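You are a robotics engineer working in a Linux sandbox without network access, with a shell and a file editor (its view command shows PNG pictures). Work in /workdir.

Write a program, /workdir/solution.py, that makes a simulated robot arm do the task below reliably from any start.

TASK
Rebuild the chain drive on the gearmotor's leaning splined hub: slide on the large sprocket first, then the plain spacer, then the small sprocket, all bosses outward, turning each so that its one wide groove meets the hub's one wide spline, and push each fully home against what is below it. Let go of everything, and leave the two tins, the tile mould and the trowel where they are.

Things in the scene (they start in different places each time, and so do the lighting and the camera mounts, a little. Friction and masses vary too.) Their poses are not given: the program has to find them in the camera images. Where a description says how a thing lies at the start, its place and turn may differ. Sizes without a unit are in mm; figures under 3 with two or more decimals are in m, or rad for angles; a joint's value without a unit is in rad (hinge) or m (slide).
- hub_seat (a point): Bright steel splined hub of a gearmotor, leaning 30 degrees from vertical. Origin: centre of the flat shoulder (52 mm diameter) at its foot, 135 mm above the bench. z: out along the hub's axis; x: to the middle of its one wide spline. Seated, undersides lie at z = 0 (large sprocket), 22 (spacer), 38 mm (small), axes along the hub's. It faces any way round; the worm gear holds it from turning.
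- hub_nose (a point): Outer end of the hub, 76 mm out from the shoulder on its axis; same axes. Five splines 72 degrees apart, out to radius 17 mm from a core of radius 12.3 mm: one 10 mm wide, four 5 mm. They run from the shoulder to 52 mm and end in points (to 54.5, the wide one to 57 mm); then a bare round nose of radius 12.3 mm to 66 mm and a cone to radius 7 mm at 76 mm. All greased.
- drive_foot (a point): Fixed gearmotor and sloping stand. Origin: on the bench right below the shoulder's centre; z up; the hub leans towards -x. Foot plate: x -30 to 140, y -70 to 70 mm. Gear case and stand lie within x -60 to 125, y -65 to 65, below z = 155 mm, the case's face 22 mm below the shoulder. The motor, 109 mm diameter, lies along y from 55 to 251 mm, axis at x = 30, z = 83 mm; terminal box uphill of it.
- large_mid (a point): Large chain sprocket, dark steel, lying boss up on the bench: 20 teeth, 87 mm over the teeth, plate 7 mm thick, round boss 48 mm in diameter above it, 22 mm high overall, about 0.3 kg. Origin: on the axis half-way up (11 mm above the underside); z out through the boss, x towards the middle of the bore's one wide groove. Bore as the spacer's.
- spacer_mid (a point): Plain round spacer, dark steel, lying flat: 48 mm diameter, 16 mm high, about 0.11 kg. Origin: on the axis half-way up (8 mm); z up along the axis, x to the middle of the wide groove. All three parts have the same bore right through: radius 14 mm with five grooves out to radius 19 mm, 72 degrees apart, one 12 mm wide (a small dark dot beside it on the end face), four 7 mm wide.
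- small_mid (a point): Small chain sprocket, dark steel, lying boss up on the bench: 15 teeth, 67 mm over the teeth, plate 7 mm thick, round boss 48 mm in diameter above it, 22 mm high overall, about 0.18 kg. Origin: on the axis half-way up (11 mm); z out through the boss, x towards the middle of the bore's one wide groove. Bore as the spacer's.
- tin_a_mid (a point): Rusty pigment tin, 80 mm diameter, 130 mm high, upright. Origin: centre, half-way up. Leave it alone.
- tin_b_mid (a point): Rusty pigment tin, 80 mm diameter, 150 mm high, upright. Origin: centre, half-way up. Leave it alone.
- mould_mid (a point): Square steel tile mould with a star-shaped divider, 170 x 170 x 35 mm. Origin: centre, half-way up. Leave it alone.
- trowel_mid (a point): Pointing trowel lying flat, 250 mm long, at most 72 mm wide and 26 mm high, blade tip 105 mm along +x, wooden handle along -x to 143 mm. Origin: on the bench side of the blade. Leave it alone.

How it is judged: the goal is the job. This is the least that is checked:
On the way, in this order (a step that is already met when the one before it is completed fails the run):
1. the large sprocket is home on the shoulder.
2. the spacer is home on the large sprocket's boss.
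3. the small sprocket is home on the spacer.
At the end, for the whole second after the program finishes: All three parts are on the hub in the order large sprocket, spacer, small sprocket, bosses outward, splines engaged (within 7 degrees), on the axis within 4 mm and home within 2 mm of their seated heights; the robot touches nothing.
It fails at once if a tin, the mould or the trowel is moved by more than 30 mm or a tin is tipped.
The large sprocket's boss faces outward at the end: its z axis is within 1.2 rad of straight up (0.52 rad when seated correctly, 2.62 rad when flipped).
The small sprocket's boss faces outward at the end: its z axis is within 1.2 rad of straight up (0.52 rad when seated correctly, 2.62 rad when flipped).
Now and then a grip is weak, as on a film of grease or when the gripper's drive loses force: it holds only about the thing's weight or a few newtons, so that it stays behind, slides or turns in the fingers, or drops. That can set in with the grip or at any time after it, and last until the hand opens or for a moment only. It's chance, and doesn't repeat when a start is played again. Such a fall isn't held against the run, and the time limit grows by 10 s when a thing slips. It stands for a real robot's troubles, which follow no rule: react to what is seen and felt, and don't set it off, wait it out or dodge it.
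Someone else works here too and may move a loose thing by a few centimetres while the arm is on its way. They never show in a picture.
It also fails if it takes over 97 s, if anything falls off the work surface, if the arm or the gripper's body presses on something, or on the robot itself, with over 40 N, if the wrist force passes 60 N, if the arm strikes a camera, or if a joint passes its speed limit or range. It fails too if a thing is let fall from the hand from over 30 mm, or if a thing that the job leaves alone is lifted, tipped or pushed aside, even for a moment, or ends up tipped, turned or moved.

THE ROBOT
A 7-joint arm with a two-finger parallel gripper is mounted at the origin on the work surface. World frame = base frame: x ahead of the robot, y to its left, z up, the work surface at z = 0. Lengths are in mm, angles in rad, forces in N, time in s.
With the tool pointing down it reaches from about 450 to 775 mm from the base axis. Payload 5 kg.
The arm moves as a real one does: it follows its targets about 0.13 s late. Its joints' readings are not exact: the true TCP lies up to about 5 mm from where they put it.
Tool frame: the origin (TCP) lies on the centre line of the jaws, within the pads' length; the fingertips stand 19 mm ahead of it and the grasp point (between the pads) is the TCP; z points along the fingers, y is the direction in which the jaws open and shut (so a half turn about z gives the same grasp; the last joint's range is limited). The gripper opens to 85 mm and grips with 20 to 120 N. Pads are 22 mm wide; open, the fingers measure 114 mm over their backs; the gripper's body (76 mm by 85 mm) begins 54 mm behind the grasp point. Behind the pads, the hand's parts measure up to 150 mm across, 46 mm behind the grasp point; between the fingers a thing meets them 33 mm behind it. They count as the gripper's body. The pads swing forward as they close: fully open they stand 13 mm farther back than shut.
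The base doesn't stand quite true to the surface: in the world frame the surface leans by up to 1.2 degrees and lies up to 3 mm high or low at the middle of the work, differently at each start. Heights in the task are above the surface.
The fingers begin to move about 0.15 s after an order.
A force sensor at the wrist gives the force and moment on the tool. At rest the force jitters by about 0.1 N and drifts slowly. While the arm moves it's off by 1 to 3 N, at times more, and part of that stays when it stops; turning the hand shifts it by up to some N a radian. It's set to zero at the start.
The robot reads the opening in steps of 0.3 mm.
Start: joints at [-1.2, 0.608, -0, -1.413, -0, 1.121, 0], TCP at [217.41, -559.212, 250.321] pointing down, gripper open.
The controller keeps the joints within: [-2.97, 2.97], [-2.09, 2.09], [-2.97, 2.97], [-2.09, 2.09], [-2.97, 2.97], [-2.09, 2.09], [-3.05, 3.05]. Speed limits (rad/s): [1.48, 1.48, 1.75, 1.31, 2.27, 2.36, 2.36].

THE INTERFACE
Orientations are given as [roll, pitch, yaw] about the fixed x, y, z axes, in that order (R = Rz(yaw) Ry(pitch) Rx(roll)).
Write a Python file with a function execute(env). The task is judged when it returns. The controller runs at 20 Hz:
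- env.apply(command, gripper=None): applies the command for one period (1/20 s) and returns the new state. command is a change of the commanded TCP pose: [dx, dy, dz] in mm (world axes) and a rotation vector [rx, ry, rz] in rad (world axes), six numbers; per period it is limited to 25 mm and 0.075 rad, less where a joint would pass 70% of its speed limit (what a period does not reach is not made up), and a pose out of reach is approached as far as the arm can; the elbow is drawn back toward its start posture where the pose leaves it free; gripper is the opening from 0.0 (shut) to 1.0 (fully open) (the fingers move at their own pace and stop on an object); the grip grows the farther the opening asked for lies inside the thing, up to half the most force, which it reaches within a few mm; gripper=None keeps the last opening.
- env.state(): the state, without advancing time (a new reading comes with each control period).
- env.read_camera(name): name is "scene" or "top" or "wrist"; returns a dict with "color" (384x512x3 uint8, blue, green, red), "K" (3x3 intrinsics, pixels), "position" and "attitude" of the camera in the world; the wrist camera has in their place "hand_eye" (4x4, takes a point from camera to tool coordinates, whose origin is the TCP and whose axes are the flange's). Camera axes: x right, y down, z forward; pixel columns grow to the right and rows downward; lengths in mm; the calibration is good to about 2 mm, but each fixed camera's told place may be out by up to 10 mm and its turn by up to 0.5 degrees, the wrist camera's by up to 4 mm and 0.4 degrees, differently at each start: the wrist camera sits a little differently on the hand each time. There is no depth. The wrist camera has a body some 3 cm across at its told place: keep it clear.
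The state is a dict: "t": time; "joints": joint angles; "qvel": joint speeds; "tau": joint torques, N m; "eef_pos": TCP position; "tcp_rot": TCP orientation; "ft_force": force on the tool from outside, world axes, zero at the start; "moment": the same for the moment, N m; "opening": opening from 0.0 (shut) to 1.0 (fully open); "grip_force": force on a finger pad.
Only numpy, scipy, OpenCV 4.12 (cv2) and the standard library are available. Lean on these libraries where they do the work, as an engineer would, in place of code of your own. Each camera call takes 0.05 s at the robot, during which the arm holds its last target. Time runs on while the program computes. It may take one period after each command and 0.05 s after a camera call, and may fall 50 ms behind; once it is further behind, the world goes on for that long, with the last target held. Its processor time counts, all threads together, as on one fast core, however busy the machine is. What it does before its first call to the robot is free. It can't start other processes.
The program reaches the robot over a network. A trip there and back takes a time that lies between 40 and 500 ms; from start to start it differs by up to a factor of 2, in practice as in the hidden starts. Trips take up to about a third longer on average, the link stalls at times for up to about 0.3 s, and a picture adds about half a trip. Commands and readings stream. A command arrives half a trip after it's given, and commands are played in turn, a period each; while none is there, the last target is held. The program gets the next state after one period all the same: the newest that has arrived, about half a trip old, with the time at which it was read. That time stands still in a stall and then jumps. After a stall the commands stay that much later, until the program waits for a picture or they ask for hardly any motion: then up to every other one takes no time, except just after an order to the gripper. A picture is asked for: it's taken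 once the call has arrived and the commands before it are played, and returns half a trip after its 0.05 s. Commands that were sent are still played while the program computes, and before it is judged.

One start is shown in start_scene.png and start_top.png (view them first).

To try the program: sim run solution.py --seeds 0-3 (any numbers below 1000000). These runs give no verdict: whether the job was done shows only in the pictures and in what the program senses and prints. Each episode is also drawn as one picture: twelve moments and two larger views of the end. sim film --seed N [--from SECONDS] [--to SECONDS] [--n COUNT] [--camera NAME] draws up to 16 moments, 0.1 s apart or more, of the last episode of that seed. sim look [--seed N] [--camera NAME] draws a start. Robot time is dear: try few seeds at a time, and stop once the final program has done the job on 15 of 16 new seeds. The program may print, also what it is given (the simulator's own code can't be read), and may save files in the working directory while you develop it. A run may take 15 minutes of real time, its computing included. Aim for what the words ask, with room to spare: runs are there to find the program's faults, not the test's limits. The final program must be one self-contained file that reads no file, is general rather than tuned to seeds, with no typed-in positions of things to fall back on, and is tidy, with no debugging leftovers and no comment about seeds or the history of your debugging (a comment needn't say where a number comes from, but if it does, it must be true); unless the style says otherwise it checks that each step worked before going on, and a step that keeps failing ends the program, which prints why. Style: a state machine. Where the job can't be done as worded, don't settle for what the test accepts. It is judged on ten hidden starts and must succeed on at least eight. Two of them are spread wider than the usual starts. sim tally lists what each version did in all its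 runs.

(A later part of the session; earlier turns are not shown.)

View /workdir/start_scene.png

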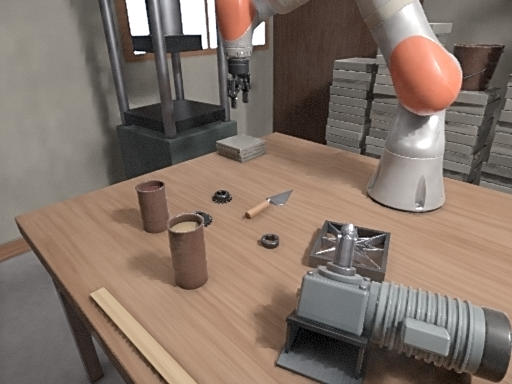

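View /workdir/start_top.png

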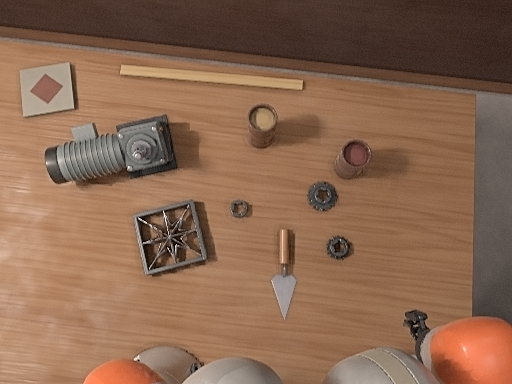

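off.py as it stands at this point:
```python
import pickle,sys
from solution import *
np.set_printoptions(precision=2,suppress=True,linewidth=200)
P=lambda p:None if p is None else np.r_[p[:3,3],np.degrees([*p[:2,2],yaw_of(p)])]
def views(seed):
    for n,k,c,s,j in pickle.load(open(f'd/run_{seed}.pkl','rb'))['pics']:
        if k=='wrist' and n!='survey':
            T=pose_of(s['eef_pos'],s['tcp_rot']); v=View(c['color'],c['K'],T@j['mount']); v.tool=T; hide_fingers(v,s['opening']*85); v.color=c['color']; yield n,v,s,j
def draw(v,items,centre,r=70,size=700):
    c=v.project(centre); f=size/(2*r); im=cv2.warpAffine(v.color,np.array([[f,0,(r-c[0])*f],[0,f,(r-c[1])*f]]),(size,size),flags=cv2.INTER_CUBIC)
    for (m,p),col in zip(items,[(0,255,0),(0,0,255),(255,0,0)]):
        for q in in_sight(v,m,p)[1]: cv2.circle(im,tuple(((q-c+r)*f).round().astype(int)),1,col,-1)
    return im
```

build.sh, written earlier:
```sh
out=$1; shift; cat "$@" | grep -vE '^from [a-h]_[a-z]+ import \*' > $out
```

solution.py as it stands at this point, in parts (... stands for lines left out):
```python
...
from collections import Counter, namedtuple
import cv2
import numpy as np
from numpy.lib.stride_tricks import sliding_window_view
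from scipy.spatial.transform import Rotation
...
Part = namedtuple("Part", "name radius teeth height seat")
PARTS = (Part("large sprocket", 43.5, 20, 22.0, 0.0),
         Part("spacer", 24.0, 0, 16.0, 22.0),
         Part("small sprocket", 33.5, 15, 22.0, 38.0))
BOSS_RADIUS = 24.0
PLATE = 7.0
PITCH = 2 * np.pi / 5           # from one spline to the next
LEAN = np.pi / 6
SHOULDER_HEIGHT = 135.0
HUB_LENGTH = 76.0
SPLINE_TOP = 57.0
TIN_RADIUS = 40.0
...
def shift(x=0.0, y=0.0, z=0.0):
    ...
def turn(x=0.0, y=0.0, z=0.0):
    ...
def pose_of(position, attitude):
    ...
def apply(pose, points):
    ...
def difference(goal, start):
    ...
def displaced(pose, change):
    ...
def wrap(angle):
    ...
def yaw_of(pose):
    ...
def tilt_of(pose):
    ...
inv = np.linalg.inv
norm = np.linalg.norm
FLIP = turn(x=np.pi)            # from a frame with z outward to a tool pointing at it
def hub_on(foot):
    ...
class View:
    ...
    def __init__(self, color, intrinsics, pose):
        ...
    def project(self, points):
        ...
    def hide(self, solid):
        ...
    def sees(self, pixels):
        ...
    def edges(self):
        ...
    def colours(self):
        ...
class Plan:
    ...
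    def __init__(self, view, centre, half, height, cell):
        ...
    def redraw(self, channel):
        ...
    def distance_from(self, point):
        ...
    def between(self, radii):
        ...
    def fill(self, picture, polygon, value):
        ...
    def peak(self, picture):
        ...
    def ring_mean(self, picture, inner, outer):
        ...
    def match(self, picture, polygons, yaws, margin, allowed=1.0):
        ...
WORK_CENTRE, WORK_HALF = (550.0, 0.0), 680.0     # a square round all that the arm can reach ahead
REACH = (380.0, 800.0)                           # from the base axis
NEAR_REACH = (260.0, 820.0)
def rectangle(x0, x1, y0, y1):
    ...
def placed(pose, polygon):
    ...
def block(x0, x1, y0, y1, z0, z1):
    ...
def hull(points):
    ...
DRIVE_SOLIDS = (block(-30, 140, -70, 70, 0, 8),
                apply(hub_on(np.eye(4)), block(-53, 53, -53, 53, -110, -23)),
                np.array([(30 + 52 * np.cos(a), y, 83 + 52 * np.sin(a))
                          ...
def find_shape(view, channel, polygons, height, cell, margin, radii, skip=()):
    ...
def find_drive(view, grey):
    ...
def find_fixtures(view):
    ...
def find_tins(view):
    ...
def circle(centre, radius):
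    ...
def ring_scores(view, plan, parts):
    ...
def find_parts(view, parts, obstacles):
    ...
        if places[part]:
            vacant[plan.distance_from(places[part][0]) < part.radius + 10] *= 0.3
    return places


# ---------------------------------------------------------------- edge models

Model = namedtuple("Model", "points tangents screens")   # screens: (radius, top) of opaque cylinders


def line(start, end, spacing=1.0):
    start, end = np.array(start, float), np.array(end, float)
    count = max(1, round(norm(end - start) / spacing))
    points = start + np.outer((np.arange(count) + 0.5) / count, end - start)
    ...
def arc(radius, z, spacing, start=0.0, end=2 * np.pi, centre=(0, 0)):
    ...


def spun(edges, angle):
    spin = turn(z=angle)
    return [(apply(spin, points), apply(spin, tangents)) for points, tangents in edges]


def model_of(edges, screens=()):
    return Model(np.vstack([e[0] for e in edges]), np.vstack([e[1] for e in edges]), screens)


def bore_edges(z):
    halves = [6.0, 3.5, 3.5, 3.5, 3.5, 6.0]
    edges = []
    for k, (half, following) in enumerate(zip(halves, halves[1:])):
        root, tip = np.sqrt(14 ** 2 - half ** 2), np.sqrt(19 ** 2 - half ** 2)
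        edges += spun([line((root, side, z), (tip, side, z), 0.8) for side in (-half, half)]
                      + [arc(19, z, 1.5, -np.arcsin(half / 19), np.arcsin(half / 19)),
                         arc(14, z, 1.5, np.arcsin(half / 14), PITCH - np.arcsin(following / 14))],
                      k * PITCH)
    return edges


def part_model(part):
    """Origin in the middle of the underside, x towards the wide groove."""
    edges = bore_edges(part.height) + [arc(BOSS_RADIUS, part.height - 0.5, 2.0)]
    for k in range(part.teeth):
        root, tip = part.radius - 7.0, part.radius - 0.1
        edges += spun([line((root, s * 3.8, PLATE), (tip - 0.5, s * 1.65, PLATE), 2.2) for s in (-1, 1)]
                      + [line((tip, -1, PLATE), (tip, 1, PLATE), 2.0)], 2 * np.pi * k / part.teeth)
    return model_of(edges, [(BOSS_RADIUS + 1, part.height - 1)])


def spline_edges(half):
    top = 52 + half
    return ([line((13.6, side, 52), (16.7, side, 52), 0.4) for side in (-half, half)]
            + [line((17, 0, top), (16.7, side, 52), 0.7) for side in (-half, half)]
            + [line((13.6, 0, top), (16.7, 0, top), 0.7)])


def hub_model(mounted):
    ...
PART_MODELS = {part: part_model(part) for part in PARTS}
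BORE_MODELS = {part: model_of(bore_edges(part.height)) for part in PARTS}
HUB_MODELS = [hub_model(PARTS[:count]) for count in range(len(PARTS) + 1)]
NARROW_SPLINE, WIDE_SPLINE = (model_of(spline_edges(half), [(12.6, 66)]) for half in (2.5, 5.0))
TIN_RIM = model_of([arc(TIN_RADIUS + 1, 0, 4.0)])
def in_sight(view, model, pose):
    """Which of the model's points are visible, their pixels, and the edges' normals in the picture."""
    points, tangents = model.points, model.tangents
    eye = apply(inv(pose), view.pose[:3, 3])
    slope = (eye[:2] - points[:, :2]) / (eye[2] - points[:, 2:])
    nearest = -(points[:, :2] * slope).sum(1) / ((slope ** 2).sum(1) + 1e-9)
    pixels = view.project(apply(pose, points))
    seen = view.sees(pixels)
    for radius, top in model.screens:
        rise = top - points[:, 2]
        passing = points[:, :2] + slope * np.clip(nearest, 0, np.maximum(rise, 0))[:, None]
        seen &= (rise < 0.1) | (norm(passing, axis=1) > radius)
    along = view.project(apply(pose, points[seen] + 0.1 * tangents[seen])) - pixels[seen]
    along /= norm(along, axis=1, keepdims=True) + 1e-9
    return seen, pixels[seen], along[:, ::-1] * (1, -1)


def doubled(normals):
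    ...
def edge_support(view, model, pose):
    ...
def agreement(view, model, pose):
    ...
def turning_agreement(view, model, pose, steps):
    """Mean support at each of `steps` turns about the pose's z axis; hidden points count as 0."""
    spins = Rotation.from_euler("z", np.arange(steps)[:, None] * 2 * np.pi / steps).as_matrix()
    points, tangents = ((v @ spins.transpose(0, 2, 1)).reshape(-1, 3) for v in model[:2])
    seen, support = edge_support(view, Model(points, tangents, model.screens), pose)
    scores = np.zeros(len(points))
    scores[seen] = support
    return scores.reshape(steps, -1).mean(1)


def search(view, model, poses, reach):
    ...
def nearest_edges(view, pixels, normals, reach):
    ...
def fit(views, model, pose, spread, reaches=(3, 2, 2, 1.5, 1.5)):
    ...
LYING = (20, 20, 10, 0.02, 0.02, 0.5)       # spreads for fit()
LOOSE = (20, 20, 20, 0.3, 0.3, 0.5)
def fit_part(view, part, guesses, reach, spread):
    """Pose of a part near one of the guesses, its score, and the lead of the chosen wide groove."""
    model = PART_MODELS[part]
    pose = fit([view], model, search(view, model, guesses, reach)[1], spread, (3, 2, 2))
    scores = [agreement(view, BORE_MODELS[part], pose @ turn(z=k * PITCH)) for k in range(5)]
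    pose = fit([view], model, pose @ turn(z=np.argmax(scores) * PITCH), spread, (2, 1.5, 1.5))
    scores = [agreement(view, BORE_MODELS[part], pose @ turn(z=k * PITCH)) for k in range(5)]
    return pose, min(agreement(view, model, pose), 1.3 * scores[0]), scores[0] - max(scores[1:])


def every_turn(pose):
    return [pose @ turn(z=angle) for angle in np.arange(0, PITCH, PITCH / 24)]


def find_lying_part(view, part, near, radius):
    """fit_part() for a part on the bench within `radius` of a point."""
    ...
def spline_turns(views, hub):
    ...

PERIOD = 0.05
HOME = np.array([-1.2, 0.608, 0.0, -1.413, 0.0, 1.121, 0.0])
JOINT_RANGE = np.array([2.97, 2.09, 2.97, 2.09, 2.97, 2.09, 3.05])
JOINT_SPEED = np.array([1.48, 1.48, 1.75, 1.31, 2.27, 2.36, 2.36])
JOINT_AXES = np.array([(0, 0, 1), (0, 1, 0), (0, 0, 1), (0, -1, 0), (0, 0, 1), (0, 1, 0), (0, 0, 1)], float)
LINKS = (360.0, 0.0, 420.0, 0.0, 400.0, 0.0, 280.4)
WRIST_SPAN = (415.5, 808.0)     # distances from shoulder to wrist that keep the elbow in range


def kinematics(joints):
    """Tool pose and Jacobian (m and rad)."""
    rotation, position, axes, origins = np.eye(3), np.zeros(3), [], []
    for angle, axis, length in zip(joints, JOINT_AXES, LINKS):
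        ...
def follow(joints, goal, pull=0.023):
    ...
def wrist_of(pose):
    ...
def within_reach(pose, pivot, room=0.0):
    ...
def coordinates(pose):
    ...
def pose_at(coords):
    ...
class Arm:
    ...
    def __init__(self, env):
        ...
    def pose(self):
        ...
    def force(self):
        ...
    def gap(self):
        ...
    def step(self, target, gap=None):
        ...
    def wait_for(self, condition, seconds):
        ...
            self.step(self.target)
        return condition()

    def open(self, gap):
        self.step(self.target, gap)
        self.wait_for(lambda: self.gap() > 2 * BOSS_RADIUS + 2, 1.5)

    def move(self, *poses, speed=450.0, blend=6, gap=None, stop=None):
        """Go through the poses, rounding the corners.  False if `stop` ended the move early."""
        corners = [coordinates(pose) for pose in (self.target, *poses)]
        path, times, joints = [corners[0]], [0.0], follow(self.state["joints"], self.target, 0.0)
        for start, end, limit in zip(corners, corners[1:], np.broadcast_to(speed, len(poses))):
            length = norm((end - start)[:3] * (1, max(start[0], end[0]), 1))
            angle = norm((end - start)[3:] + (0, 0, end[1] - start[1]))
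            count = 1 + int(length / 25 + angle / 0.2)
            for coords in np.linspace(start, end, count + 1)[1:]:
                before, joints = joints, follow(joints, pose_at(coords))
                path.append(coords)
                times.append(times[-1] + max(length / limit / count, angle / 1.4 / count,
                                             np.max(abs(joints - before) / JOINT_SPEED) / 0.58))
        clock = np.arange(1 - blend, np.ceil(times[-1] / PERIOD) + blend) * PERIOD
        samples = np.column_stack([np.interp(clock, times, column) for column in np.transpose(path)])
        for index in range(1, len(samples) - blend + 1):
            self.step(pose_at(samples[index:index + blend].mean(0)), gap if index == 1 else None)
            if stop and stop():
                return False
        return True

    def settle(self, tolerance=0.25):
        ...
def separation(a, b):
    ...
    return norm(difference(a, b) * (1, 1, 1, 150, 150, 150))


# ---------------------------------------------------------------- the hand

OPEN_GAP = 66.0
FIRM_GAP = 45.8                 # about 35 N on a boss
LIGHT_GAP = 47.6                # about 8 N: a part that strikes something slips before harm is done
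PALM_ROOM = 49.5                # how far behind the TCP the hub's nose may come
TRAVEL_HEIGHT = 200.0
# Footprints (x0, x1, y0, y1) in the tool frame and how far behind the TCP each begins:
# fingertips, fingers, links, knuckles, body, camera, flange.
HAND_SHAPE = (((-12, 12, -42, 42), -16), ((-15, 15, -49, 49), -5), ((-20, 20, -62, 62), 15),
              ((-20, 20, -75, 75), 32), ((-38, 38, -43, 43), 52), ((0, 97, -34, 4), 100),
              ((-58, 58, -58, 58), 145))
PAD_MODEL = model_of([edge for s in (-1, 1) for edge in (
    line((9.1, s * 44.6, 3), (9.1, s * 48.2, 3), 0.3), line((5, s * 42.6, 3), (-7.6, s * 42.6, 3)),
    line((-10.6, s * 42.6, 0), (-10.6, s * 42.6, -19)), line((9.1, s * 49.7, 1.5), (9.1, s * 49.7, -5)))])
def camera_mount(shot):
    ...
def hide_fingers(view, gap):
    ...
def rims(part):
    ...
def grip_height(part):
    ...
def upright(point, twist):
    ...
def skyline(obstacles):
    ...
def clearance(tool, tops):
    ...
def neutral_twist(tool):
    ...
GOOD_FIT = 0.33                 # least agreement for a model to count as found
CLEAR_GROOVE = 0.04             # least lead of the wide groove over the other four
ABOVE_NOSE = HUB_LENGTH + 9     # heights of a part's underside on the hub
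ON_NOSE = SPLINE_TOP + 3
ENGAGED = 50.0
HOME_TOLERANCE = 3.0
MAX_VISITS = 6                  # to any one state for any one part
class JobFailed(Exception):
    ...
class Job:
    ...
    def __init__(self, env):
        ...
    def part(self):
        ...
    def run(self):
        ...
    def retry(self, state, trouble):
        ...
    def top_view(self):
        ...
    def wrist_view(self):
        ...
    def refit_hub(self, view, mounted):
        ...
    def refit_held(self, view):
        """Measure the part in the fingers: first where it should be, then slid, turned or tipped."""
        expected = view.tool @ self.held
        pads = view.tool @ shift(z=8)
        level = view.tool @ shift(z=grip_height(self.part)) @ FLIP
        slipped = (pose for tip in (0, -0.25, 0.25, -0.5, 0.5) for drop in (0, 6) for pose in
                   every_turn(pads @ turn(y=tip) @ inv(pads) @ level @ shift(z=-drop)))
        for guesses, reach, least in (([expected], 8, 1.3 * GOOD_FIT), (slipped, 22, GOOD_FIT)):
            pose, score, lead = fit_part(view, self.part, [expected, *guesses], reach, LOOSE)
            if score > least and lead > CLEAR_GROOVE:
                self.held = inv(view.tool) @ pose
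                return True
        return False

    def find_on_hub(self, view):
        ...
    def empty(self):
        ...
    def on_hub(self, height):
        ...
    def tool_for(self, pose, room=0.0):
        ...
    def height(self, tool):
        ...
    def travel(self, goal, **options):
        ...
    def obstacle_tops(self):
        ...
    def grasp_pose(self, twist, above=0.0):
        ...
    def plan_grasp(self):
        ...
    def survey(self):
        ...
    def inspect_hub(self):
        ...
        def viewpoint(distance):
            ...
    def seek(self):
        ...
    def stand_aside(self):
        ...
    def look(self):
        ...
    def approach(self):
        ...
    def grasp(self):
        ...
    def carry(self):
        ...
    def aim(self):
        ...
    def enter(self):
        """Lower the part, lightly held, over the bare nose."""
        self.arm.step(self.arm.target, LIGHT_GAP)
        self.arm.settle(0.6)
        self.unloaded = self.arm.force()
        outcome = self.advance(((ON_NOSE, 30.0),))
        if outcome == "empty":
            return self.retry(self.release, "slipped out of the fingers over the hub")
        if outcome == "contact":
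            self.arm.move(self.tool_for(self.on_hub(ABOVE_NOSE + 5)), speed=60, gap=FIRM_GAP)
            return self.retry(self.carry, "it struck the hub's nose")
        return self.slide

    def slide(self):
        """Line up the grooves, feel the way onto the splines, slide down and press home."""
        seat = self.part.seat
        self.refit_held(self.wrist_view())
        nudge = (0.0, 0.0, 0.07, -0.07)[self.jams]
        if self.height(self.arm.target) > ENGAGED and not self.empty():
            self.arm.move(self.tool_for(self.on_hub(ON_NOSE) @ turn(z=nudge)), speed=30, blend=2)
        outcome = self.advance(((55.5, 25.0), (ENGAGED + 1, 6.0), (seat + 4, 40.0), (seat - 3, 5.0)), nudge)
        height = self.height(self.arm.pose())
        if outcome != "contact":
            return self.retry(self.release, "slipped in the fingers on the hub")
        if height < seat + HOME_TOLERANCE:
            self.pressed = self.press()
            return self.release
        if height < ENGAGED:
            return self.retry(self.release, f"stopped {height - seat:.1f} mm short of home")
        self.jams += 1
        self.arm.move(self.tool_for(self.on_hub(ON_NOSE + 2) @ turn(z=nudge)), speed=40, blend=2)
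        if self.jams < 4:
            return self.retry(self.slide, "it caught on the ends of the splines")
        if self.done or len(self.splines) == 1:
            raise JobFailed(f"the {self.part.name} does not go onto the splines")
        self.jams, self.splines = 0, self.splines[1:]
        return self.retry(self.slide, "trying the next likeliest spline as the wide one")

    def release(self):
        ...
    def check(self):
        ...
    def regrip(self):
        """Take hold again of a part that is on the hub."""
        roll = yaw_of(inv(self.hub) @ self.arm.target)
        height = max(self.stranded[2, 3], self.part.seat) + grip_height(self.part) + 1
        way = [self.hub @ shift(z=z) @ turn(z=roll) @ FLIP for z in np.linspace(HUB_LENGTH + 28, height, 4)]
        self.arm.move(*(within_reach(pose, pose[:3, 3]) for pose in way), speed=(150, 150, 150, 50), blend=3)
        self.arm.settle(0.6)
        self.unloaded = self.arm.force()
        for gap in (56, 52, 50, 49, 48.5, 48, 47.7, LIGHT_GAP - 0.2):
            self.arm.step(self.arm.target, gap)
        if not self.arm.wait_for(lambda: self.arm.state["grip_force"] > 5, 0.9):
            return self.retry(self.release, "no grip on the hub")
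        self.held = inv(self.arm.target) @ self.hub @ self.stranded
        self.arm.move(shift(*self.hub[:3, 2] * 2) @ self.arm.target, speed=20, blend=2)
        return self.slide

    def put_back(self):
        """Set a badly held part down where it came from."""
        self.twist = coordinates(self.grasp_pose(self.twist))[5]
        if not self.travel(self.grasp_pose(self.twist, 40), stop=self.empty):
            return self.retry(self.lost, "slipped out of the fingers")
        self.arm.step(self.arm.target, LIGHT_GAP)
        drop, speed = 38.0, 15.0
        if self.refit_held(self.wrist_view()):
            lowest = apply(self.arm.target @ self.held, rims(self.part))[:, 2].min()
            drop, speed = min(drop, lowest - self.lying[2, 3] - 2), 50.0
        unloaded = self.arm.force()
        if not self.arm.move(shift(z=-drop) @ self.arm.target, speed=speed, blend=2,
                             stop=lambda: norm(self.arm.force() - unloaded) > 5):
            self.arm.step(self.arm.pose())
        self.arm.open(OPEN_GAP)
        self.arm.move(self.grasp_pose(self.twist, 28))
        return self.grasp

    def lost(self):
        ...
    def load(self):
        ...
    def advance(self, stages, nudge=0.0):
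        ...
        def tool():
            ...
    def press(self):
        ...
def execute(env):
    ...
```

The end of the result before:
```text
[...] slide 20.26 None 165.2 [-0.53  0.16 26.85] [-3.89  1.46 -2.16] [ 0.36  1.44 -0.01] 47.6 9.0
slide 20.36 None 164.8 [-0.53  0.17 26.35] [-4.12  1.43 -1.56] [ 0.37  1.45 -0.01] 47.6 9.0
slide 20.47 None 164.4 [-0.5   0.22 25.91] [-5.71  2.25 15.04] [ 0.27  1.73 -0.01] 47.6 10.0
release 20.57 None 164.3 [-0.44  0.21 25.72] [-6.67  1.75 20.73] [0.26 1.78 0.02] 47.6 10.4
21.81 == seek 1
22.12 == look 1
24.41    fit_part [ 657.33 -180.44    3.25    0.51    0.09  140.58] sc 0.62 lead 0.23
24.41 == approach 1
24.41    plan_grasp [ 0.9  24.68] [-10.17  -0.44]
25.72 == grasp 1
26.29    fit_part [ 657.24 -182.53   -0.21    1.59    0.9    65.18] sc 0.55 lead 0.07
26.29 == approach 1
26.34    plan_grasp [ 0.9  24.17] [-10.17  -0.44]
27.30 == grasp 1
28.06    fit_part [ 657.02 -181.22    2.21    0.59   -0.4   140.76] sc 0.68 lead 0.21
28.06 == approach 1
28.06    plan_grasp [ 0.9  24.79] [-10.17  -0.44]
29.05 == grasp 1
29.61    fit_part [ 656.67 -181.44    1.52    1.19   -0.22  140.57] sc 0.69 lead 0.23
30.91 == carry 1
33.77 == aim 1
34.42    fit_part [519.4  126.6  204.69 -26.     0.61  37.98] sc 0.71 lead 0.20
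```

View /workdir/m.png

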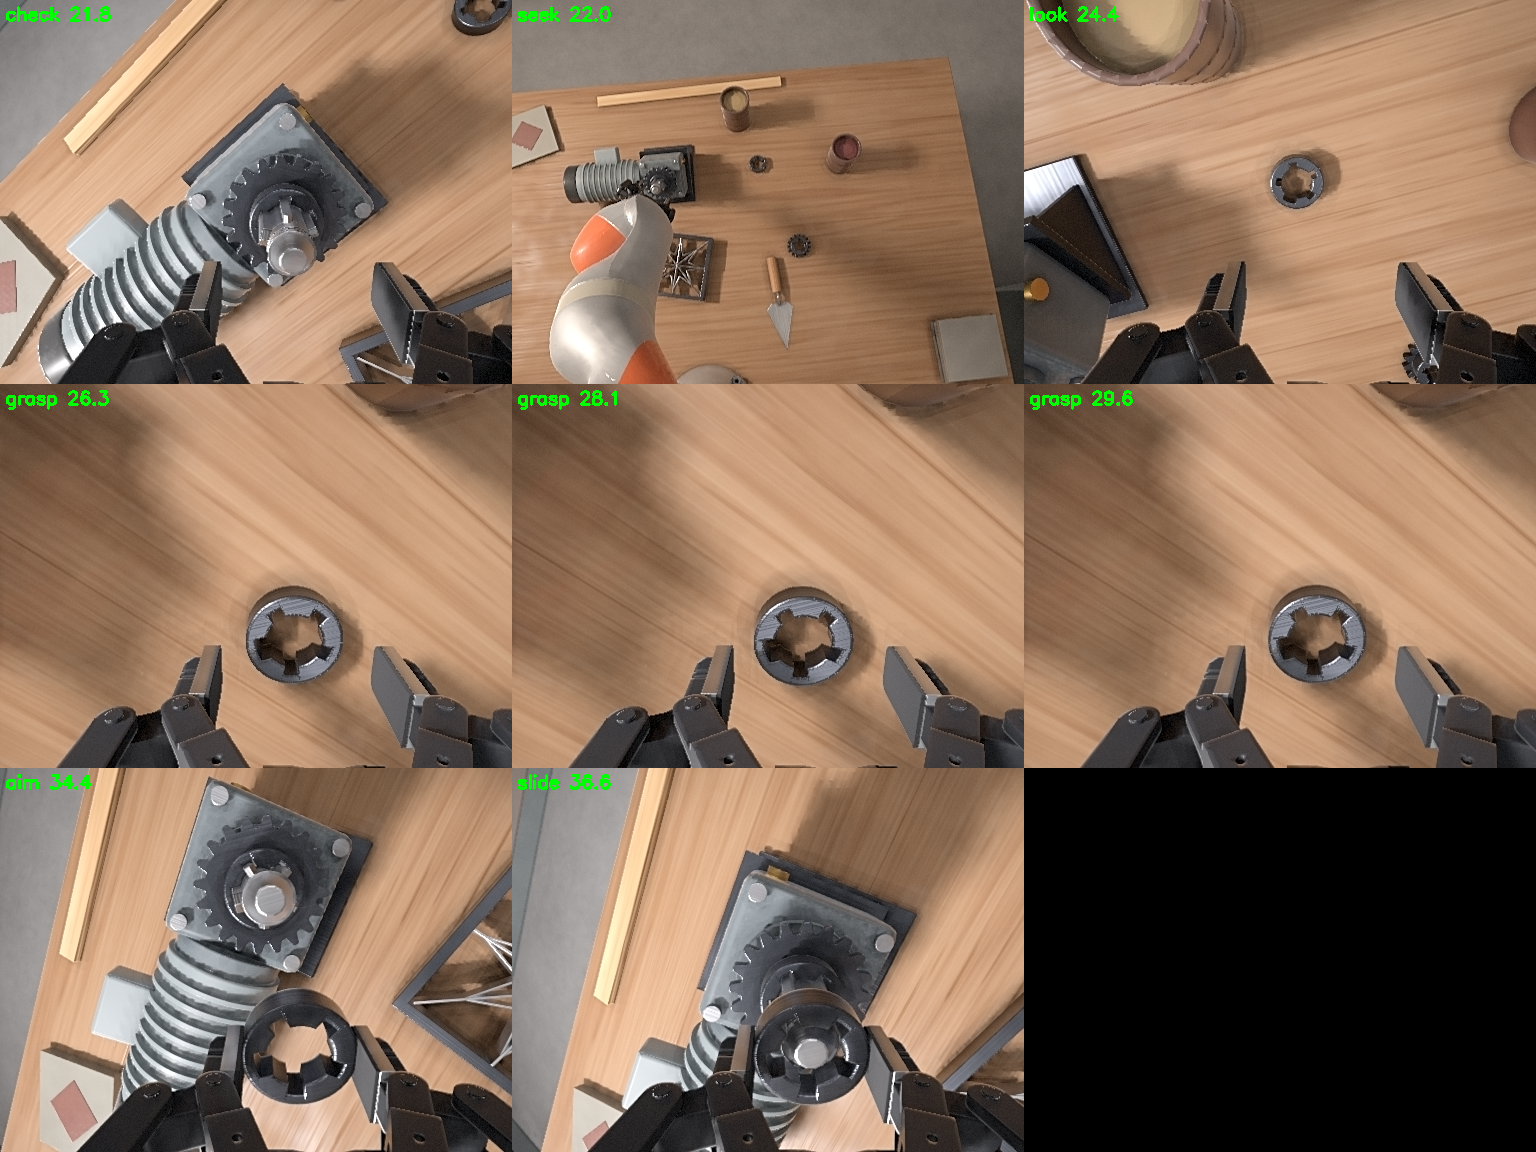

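```bash
cd /workdir; cat > ed.py <<'E'
def sub(f,*pairs):
    s=open(f).read()
    for a,b in zip(pairs[::2],pairs[1::2]):
        if isinstance(a,tuple):
            i=s.index(a[0]); j=s.index(a[1],i); s=s[:i]+b+s[j:]
        else:
            assert a in s,a; s=s.replace(a,b)
    open(f,'w').write(s)
E
cat > t5.py <<'E'
from off import *
import time
for seed in sys.argv[1:]:
  for n,v,s,j in views(seed):
    if j['done']>2: continue
    part=PARTS[j['done']]; t=time.time()
    if n in('look','grasp'):
        near=j['lying'][:3,3] if n=='grasp' else np.r_[apply(v.tool,(20,0,0))[:2],0]
        p,sc,l=find_lying_part(v,part,near,40)
        if sc>.2: print(seed,j['done'],n.ljust(5),P(p),'%.2f %.2f %.3f'%(sc,l,time.time()-t))
    if n in('aim','slide'):
        p,sc,l=fit_part(v,part,[v.tool@j['held']],8,LOOSE); print(seed,j['done'],n.ljust(5),P(inv(v.tool)@p),'%.2f %.2f'%(sc,l))
E
python3 t5.py 1 2 3 > a.txt
python3 - <<'E'
from ed import sub
sub('b_vis.py',
('Model = namedtuple','def line'),'''# An edge point with a non-zero `wall` lies at the foot of a wall with that normal and shows only
# from that side.  `screens` are the (radius, top) of opaque cylinders about the z axis.
Model = namedtuple("Model", "points tangents walls screens")


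''',
('def model_of','def bore_edges'),'''def model_of(edges, screens=(), feet=()):
    """`feet` are lower edges of walls, running anticlockwise round the solid."""
    points, tangents = (np.vstack(column) for column in zip(*edges, *feet))
    walls = np.cross(tangents, (0, 0, 1))
    walls[:sum(len(edge[0]) for edge in edges)] = 0
    return Model(points, tangents, walls, screens)


''',
('    edges = bore_edges(part.height) +','def spline_edges'),'''    def teeth(z):
        root, tip = part.radius - 7.0, part.radius - 0.1
        tooth = [line((root, -3.8, z), (tip - 0.5, -1.65, z), 2.2), line((tip, -1, z), (tip, 1, z)),
                 line((tip - 0.5, 1.65, z), (root, 3.8, z), 2.2)]
        return [edge for k in range(part.teeth) for edge in spun(tooth, 2 * np.pi * k / part.teeth)]

    edges = bore_edges(part.height) + [arc(BOSS_RADIUS, part.height - 0.5, 2.0)] + teeth(PLATE - 0.2)
    feet = [arc(BOSS_RADIUS, PLATE if part.teeth else 0.5, 2.0)] + teeth(0.2)
    return model_of(edges, [(BOSS_RADIUS - 0.1, part.height - 1)], feet)


''',
"    for radius, top in model.screens:","    seen &= (slope * model.walls[:, :2]).sum(1) >= 0.15 * norm(model.walls, axis=1)\n    for radius, top in model.screens:",
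"points, tangents = ((v @ spins.transpose(0, 2, 1)).reshape(-1, 3) for v in model[:2])","copies = ((vectors @ spins.transpose(0, 2, 1)).reshape(-1, 3) for vectors in model[:3])",
"Model(points, tangents, model.screens)","Model(*copies, model.screens)")
sub('c_fine.py',
('    scores = [agreement(view, BORE','def every_turn'),'''    around = np.roll(turning_agreement(view, BORE_MODELS[part], pose, 240), 3).reshape(5, -1)[:, :7]
    fits = []
    for groove in np.argsort(around.max(1))[-3:]:
        angle = groove * PITCH + (around[groove].argmax() - 3) * 2 * np.pi / 240
        turned = fit([view], model, pose @ turn(z=angle), spread, (2, 1.5, 1.5))
        fits.append((agreement(view, BORE_MODELS[part], turned), turned))
    _, (second, _), (best, pose) = sorted(fits, key=lambda item: item[0])
    return pose, min(agreement(view, model, pose), 1.3 * best), best - second


''')
sub('f_hand.py',('LIGHT_GAP =','PALM_ROOM'),"LIGHT_GRIP = 10.0               # N: a part that strikes something slips before harm is done\n")
sub('e_arm.py',"    def move(self",'''    def squeeze(self, force):
        """Adjust the grip on a part to a force.  False if the fingers do not come near it."""
        for _ in range(4):
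            excess = self.state["grip_force"] - force
            if abs(excess) < 0.25 * force:
                return True
            self.ease_grip(force)
            self.wait_for(lambda: abs(self.state["grip_force"] - force) < 0.6 * abs(excess), 0.55)
            self.step(self.target)
        return self.state["grip_force"] > 0.5 * force

    def ease_grip(self, force):
        """Order the opening that should give a force, without waiting for it."""
        gap = self.gap_order + (self.state["grip_force"] - force) / GRIP_STIFFNESS
        self.step(self.target, np.clip(gap, 2 * BOSS_RADIUS - 2.2, 2 * BOSS_RADIUS))

    def move(self''')
sub('d_kin.py',"WRIST_SPAN =","GRIP_STIFFNESS = 17.0           # N on a pad for each mm that the order lies inside the part\nWRIST_SPAN =")
sub('g_job.py',
"""        self.arm.step(self.arm.target, LIGHT_GAP)
        self.arm.settle(0.6)
""","""        self.arm.squeeze(LIGHT_GRIP)
        self.arm.settle(0.6)
""",
"self.arm.step(self.arm.target, LIGHT_GAP)","self.arm.squeeze(LIGHT_GRIP)",
"48, 47.7, LIGHT_GAP - 0.2)","48, 47.6, 47.2)",
"""        if not self.arm.wait_for(lambda: self.arm.state["grip_force"] > 5, 0.9):
""","""        self.arm.wait_for(lambda: self.arm.state["grip_force"] > LIGHT_GRIP, 0.4)
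        if not self.arm.squeeze(LIGHT_GRIP):
""",
"""        self.refit_held(self.wrist_view())
        nudge""","""        before = self.held
        if self.refit_held(self.wrist_view()):
            change = inv(before) @ self.held
            if norm(change[:3, 3]) < 3 and tilt_of(change) < 0.06:     # no more than measuring noise
                self.held = before @ turn(z=yaw_of(change))
        nudge""",
"        outcome = self.advance(((55.5, 25.0), (ENGAGED + 1, 6.0), (seat + 4, 40.0), (seat - 3, 5.0)), nudge)",
"        outcome = self.advance(((55.5, 25.0), (ENGAGED + 1, 8.0), (seat + 3.5, 40.0),\n                                (seat - 2, 6.0), (seat - 4.5, 3.0)), nudge)")
E
sh build.sh solution.py a_geom.py b_vis.py c_fine.py d_kin.py e_arm.py f_hand.py g_job.py; python3 t5.py 1 2 3 > b.txt; paste a.txt b.txt
```

```text
1 0 look  [ 552.93 -126.87    5.68    1.03    0.17  -63.21] 0.53 0.14 0.038	
1 0 grasp [ 553.11 -127.08    4.38    0.54   -0.44  -63.45] 0.62 0.22 0.039	
1 0 look  [ 552.04 -126.56    4.7     0.69    0.68  -70.12] 0.53 0.16 0.027	
1 0 grasp [ 552.22 -126.76    4.42    0.81   -0.47  -70.06] 0.59 0.21 0.026	
1 0 aim   [-0.56  0.01 26.67  1.4  -0.07 45.83] 0.54 0.13	
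2 0 look  [ 548.33 -398.58    0.48    0.47    1.29  -72.91] 0.59 0.18 0.029	
2 0 grasp [ 549.8  -397.54    0.81   -0.51   -0.27  -73.3 ] 0.62 0.23 0.027	
2 0 aim   [ -1.25   0.89  28.46   1.55  -1.32 -77.22] 0.66 0.16	
2 0 slide [ -1.99   0.89  28.43   3.25  -1.36 -77.37] 0.57 0.11	
2 1 look  [ 657.38 -180.45    3.41    0.49    0.07  140.57] 0.62 0.23 0.023	
2 1 grasp [ 656.94 -181.24    2.01    0.77   -0.89  140.19] 0.69 0.22 0.026	
2 1 grasp [ 657.05 -181.21    2.26    0.55   -0.42  140.72] 0.68 0.21 0.021	
2 1 grasp [ 656.63 -181.48    1.43    1.21   -0.21  140.5 ] 0.69 0.23 0.021	
2 1 aim   [   1.33    0.3    16.78    0.14    0.01 -103.93] 0.71 0.20	
2 1 slide [   1.55    0.38   16.4    -0.4    -0.29 -103.98] 0.62 0.18	
2 2 look  [ 412.76 -275.38    0.29    0.47    1.04 -150.74] 0.52 0.19 0.027	
2 2 grasp [ 413.59 -274.48    1.32   -0.29    0.27 -150.69] 0.65 0.23 0.030	
2 2 aim   [  2.74  -0.56  24.62  -1.92   3.25 107.85] 0.36 0.02	
2 2 slide [  3.92  -0.23  28.78  -3.48   1.38 113.07] 0.59 0.20	
3 0 look  [ 489.36 -259.97   -2.01   -0.38    1.07   68.12] 0.59 0.20 0.031	
3 0 grasp [ 490.85 -260.23    0.13   -1.92    0.18   67.4 ] 0.61 0.22 0.026	
3 0 aim   [ -0.97   0.23  27.78   1.42   0.16 138.52] 0.60 0.21	
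3 0 slide [ -1.42   0.32  27.57   2.53  -0.05 138.57] 0.48 0.10	
3 1 look  [528.37 -82.85  -2.64   0.21   0.13 150.57] 0.62 0.26 0.025	
3 1 grasp [528.96 -79.7   -2.64   0.56  -2.4  151.33] 0.72 0.24 0.022	
3 1 aim   [  1.78  -0.07  16.04   0.9    1.69 137.3 ] 0.67 0.18	
3 1 slide [  0.19   0.21  17.6    2.28   0.38 136.22] 0.50 0.14	
Traceback (most recent call last):
  File "/workdir/t5.py", line 9, in <module>
    p,sc,l=find_lying_part(v,part,near,40)
           ~~~~~~~~~~~~~~~^^^^^^^^^^^^^^^^
  File "/workdir/solution.py", line 560, in find_lying_part
    return fit_part(view, part, every_turn(shift(*centre, near[2])), 12, LYING)
  File "/workdir/solution.py", line 541, in fit_part
    around = np.roll(turning_agreement(view, BORE_MODELS[part], pose, 240), 3).reshape(5, -1)[:, :7]
                     ~~~~~~~~~~~~~~~~~^^^^^^^^^^^^^^^^^^^^^^^^^^^^^^^^^^^^
  File "/workdir/solution.py", line 462, in turning_agreement
    scores = np.zeros(len(points))
                          ^^^^^^
NameError: name 'points' is not defined. Did you mean: 'print'?
```

```bash
cd /workdir; sed -i 's/scores = np.zeros(len(points))/scores = np.zeros(len(seen))/' b_vis.py
python3 - <<'E'
from ed import sub
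sub('g_job.py',"expected = view.tool @ self.held\n","expected = [view.tool @ self.held @ turn(z=angle) for angle in np.linspace(-0.16, 0.16, 9)]\n","(([expected], 8,","(((), 8,","[expected, *guesses]","[*expected, *guesses]")
sub('t5.py',"[v.tool@j['held']]","[v.tool@j['held']@turn(z=a) for a in np.linspace(-.16,.16,9)]")
E
sh build.sh solution.py a_geom.py b_vis.py c_fine.py d_kin.py e_arm.py f_hand.py g_job.py; python3 t5.py 1 2 3 > b.txt; paste a.txt b.txt
```

```text
1 0 look  [ 552.93 -126.87    5.68    1.03    0.17  -63.21] 0.53 0.14 0.038	1 0 look  [ 552.83 -126.94    5.47    1.23    0.38  -63.14] 0.52 0.14 0.050
1 0 grasp [ 553.11 -127.08    4.38    0.54   -0.44  -63.45] 0.62 0.22 0.039	1 0 grasp [ 552.59 -127.13    3.67    1.01   -0.04  -63.51] 0.60 0.23 0.047
1 0 look  [ 552.04 -126.56    4.7     0.69    0.68  -70.12] 0.53 0.16 0.027	1 0 look  [ 551.99 -126.55    4.97    0.96    0.49  -70.1 ] 0.52 0.16 0.046
1 0 grasp [ 552.22 -126.76    4.42    0.81   -0.47  -70.06] 0.59 0.21 0.026	1 0 grasp [ 551.92 -126.83    3.86    0.99   -0.04  -70.24] 0.57 0.22 0.047
1 0 aim   [-0.56  0.01 26.67  1.4  -0.07 45.83] 0.54 0.13	1 0 aim   [-0.35 -0.09 26.45  1.26  0.1  45.7 ] 0.55 0.12
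2 0 look  [ 548.33 -398.58    0.48    0.47    1.29  -72.91] 0.59 0.18 0.029	2 0 look  [ 548.28 -398.55    0.39    0.6     1.24  -72.91] 0.60 0.18 0.046
2 0 grasp [ 549.8  -397.54    0.81   -0.51   -0.27  -73.3 ] 0.62 0.23 0.027	2 0 grasp [ 549.76 -397.53    0.83   -0.43   -0.39  -73.26] 0.59 0.23 0.046
2 0 aim   [ -1.25   0.89  28.46   1.55  -1.32 -77.22] 0.66 0.16	2 0 aim   [ -0.46   0.53  27.33   1.31  -0.98 -77.35] 0.64 0.18
2 0 slide [ -1.99   0.89  28.43   3.25  -1.36 -77.37] 0.57 0.11	2 0 slide [ -1.26   0.67  27.43   3.12  -1.09 -77.38] 0.57 0.11
2 1 look  [ 657.38 -180.45    3.41    0.49    0.07  140.57] 0.62 0.23 0.023	2 1 look  [ 658.28 -180.64    5.6    -0.39    0.41  140.56] 0.63 0.23 0.035
2 1 grasp [ 656.94 -181.24    2.01    0.77   -0.89  140.19] 0.69 0.22 0.026	2 1 grasp [ 657.46 -181.      2.75   -0.09   -0.84  140.49] 0.71 0.22 0.035
2 1 grasp [ 657.05 -181.21    2.26    0.55   -0.42  140.72] 0.68 0.21 0.021	2 1 grasp [ 657.75 -180.87    3.36   -0.4    -0.43  140.83] 0.69 0.22 0.039
2 1 grasp [ 656.63 -181.48    1.43    1.21   -0.21  140.5 ] 0.69 0.23 0.021	2 1 grasp [ 657.47 -180.93    2.79    0.12   -0.57  140.7 ] 0.71 0.24 0.040
2 1 aim   [   1.33    0.3    16.78    0.14    0.01 -103.93] 0.71 0.20	2 1 aim   [   1.09    0.42   17.08    0.32   -0.26 -103.99] 0.71 0.20
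2 1 slide [   1.55    0.38   16.4    -0.4    -0.29 -103.98] 0.62 0.18	2 1 slide [   0.67    0.58   17.45    0.25   -0.43 -103.89] 0.61 0.16
2 2 look  [ 412.76 -275.38    0.29    0.47    1.04 -150.74] 0.52 0.19 0.027	2 2 look  [ 412.9  -275.5     0.75    0.42    1.27 -150.67] 0.52 0.19 0.041
2 2 grasp [ 413.59 -274.48    1.32   -0.29    0.27 -150.69] 0.65 0.23 0.030	2 2 grasp [ 413.68 -274.54    1.47   -0.31    0.31 -150.58] 0.61 0.23 0.046
2 2 aim   [  2.74  -0.56  24.62  -1.92   3.25 107.85] 0.36 0.02	2 2 aim   [  1.57   0.21  25.82   0.09  -0.15 111.71] 0.63 0.20
2 2 slide [  3.92  -0.23  28.78  -3.48   1.38 113.07] 0.59 0.20	2 2 slide [  3.84  -0.32  28.73  -3.08   1.54 113.34] 0.57 0.20
3 0 look  [ 489.36 -259.97   -2.01   -0.38    1.07   68.12] 0.59 0.20 0.031	3 0 look  [ 489.38 -260.03   -1.72   -0.35    1.11   68.15] 0.58 0.21 0.048
3 0 grasp [ 490.85 -260.23    0.13   -1.92    0.18   67.4 ] 0.61 0.22 0.026	3 0 grasp [ 490.87 -260.17   -0.01   -1.81    0.17   67.42] 0.58 0.22 0.044
3 0 aim   [ -0.97   0.23  27.78   1.42   0.16 138.52] 0.60 0.21	3 0 aim   [ -1.03   0.07  27.72   1.71   0.49 138.27] 0.60 0.21
3 0 slide [ -1.42   0.32  27.57   2.53  -0.05 138.57] 0.48 0.10	3 0 slide [ -0.9    0.11  26.81   2.42   0.32 138.56] 0.48 0.09
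3 1 look  [528.37 -82.85  -2.64   0.21   0.13 150.57] 0.62 0.26 0.025	3 1 look  [528.37 -82.85  -2.64   0.21   0.13 150.57] 0.62 0.26 0.036
3 1 grasp [528.96 -79.7   -2.64   0.56  -2.4  151.33] 0.72 0.24 0.022	3 1 grasp [530.31 -82.49   1.65  -0.88   0.43 151.29] 0.75 0.26 0.039
3 1 aim   [  1.78  -0.07  16.04   0.9    1.69 137.3 ] 0.67 0.18	3 1 aim   [  1.75   0.07  16.11   0.83   1.3  137.24] 0.69 0.17
3 1 slide [  0.19   0.21  17.6    2.28   0.38 136.22] 0.50 0.14	3 1 slide [  0.74   0.15  16.94   1.7    0.43 136.33] 0.47 0.11
```

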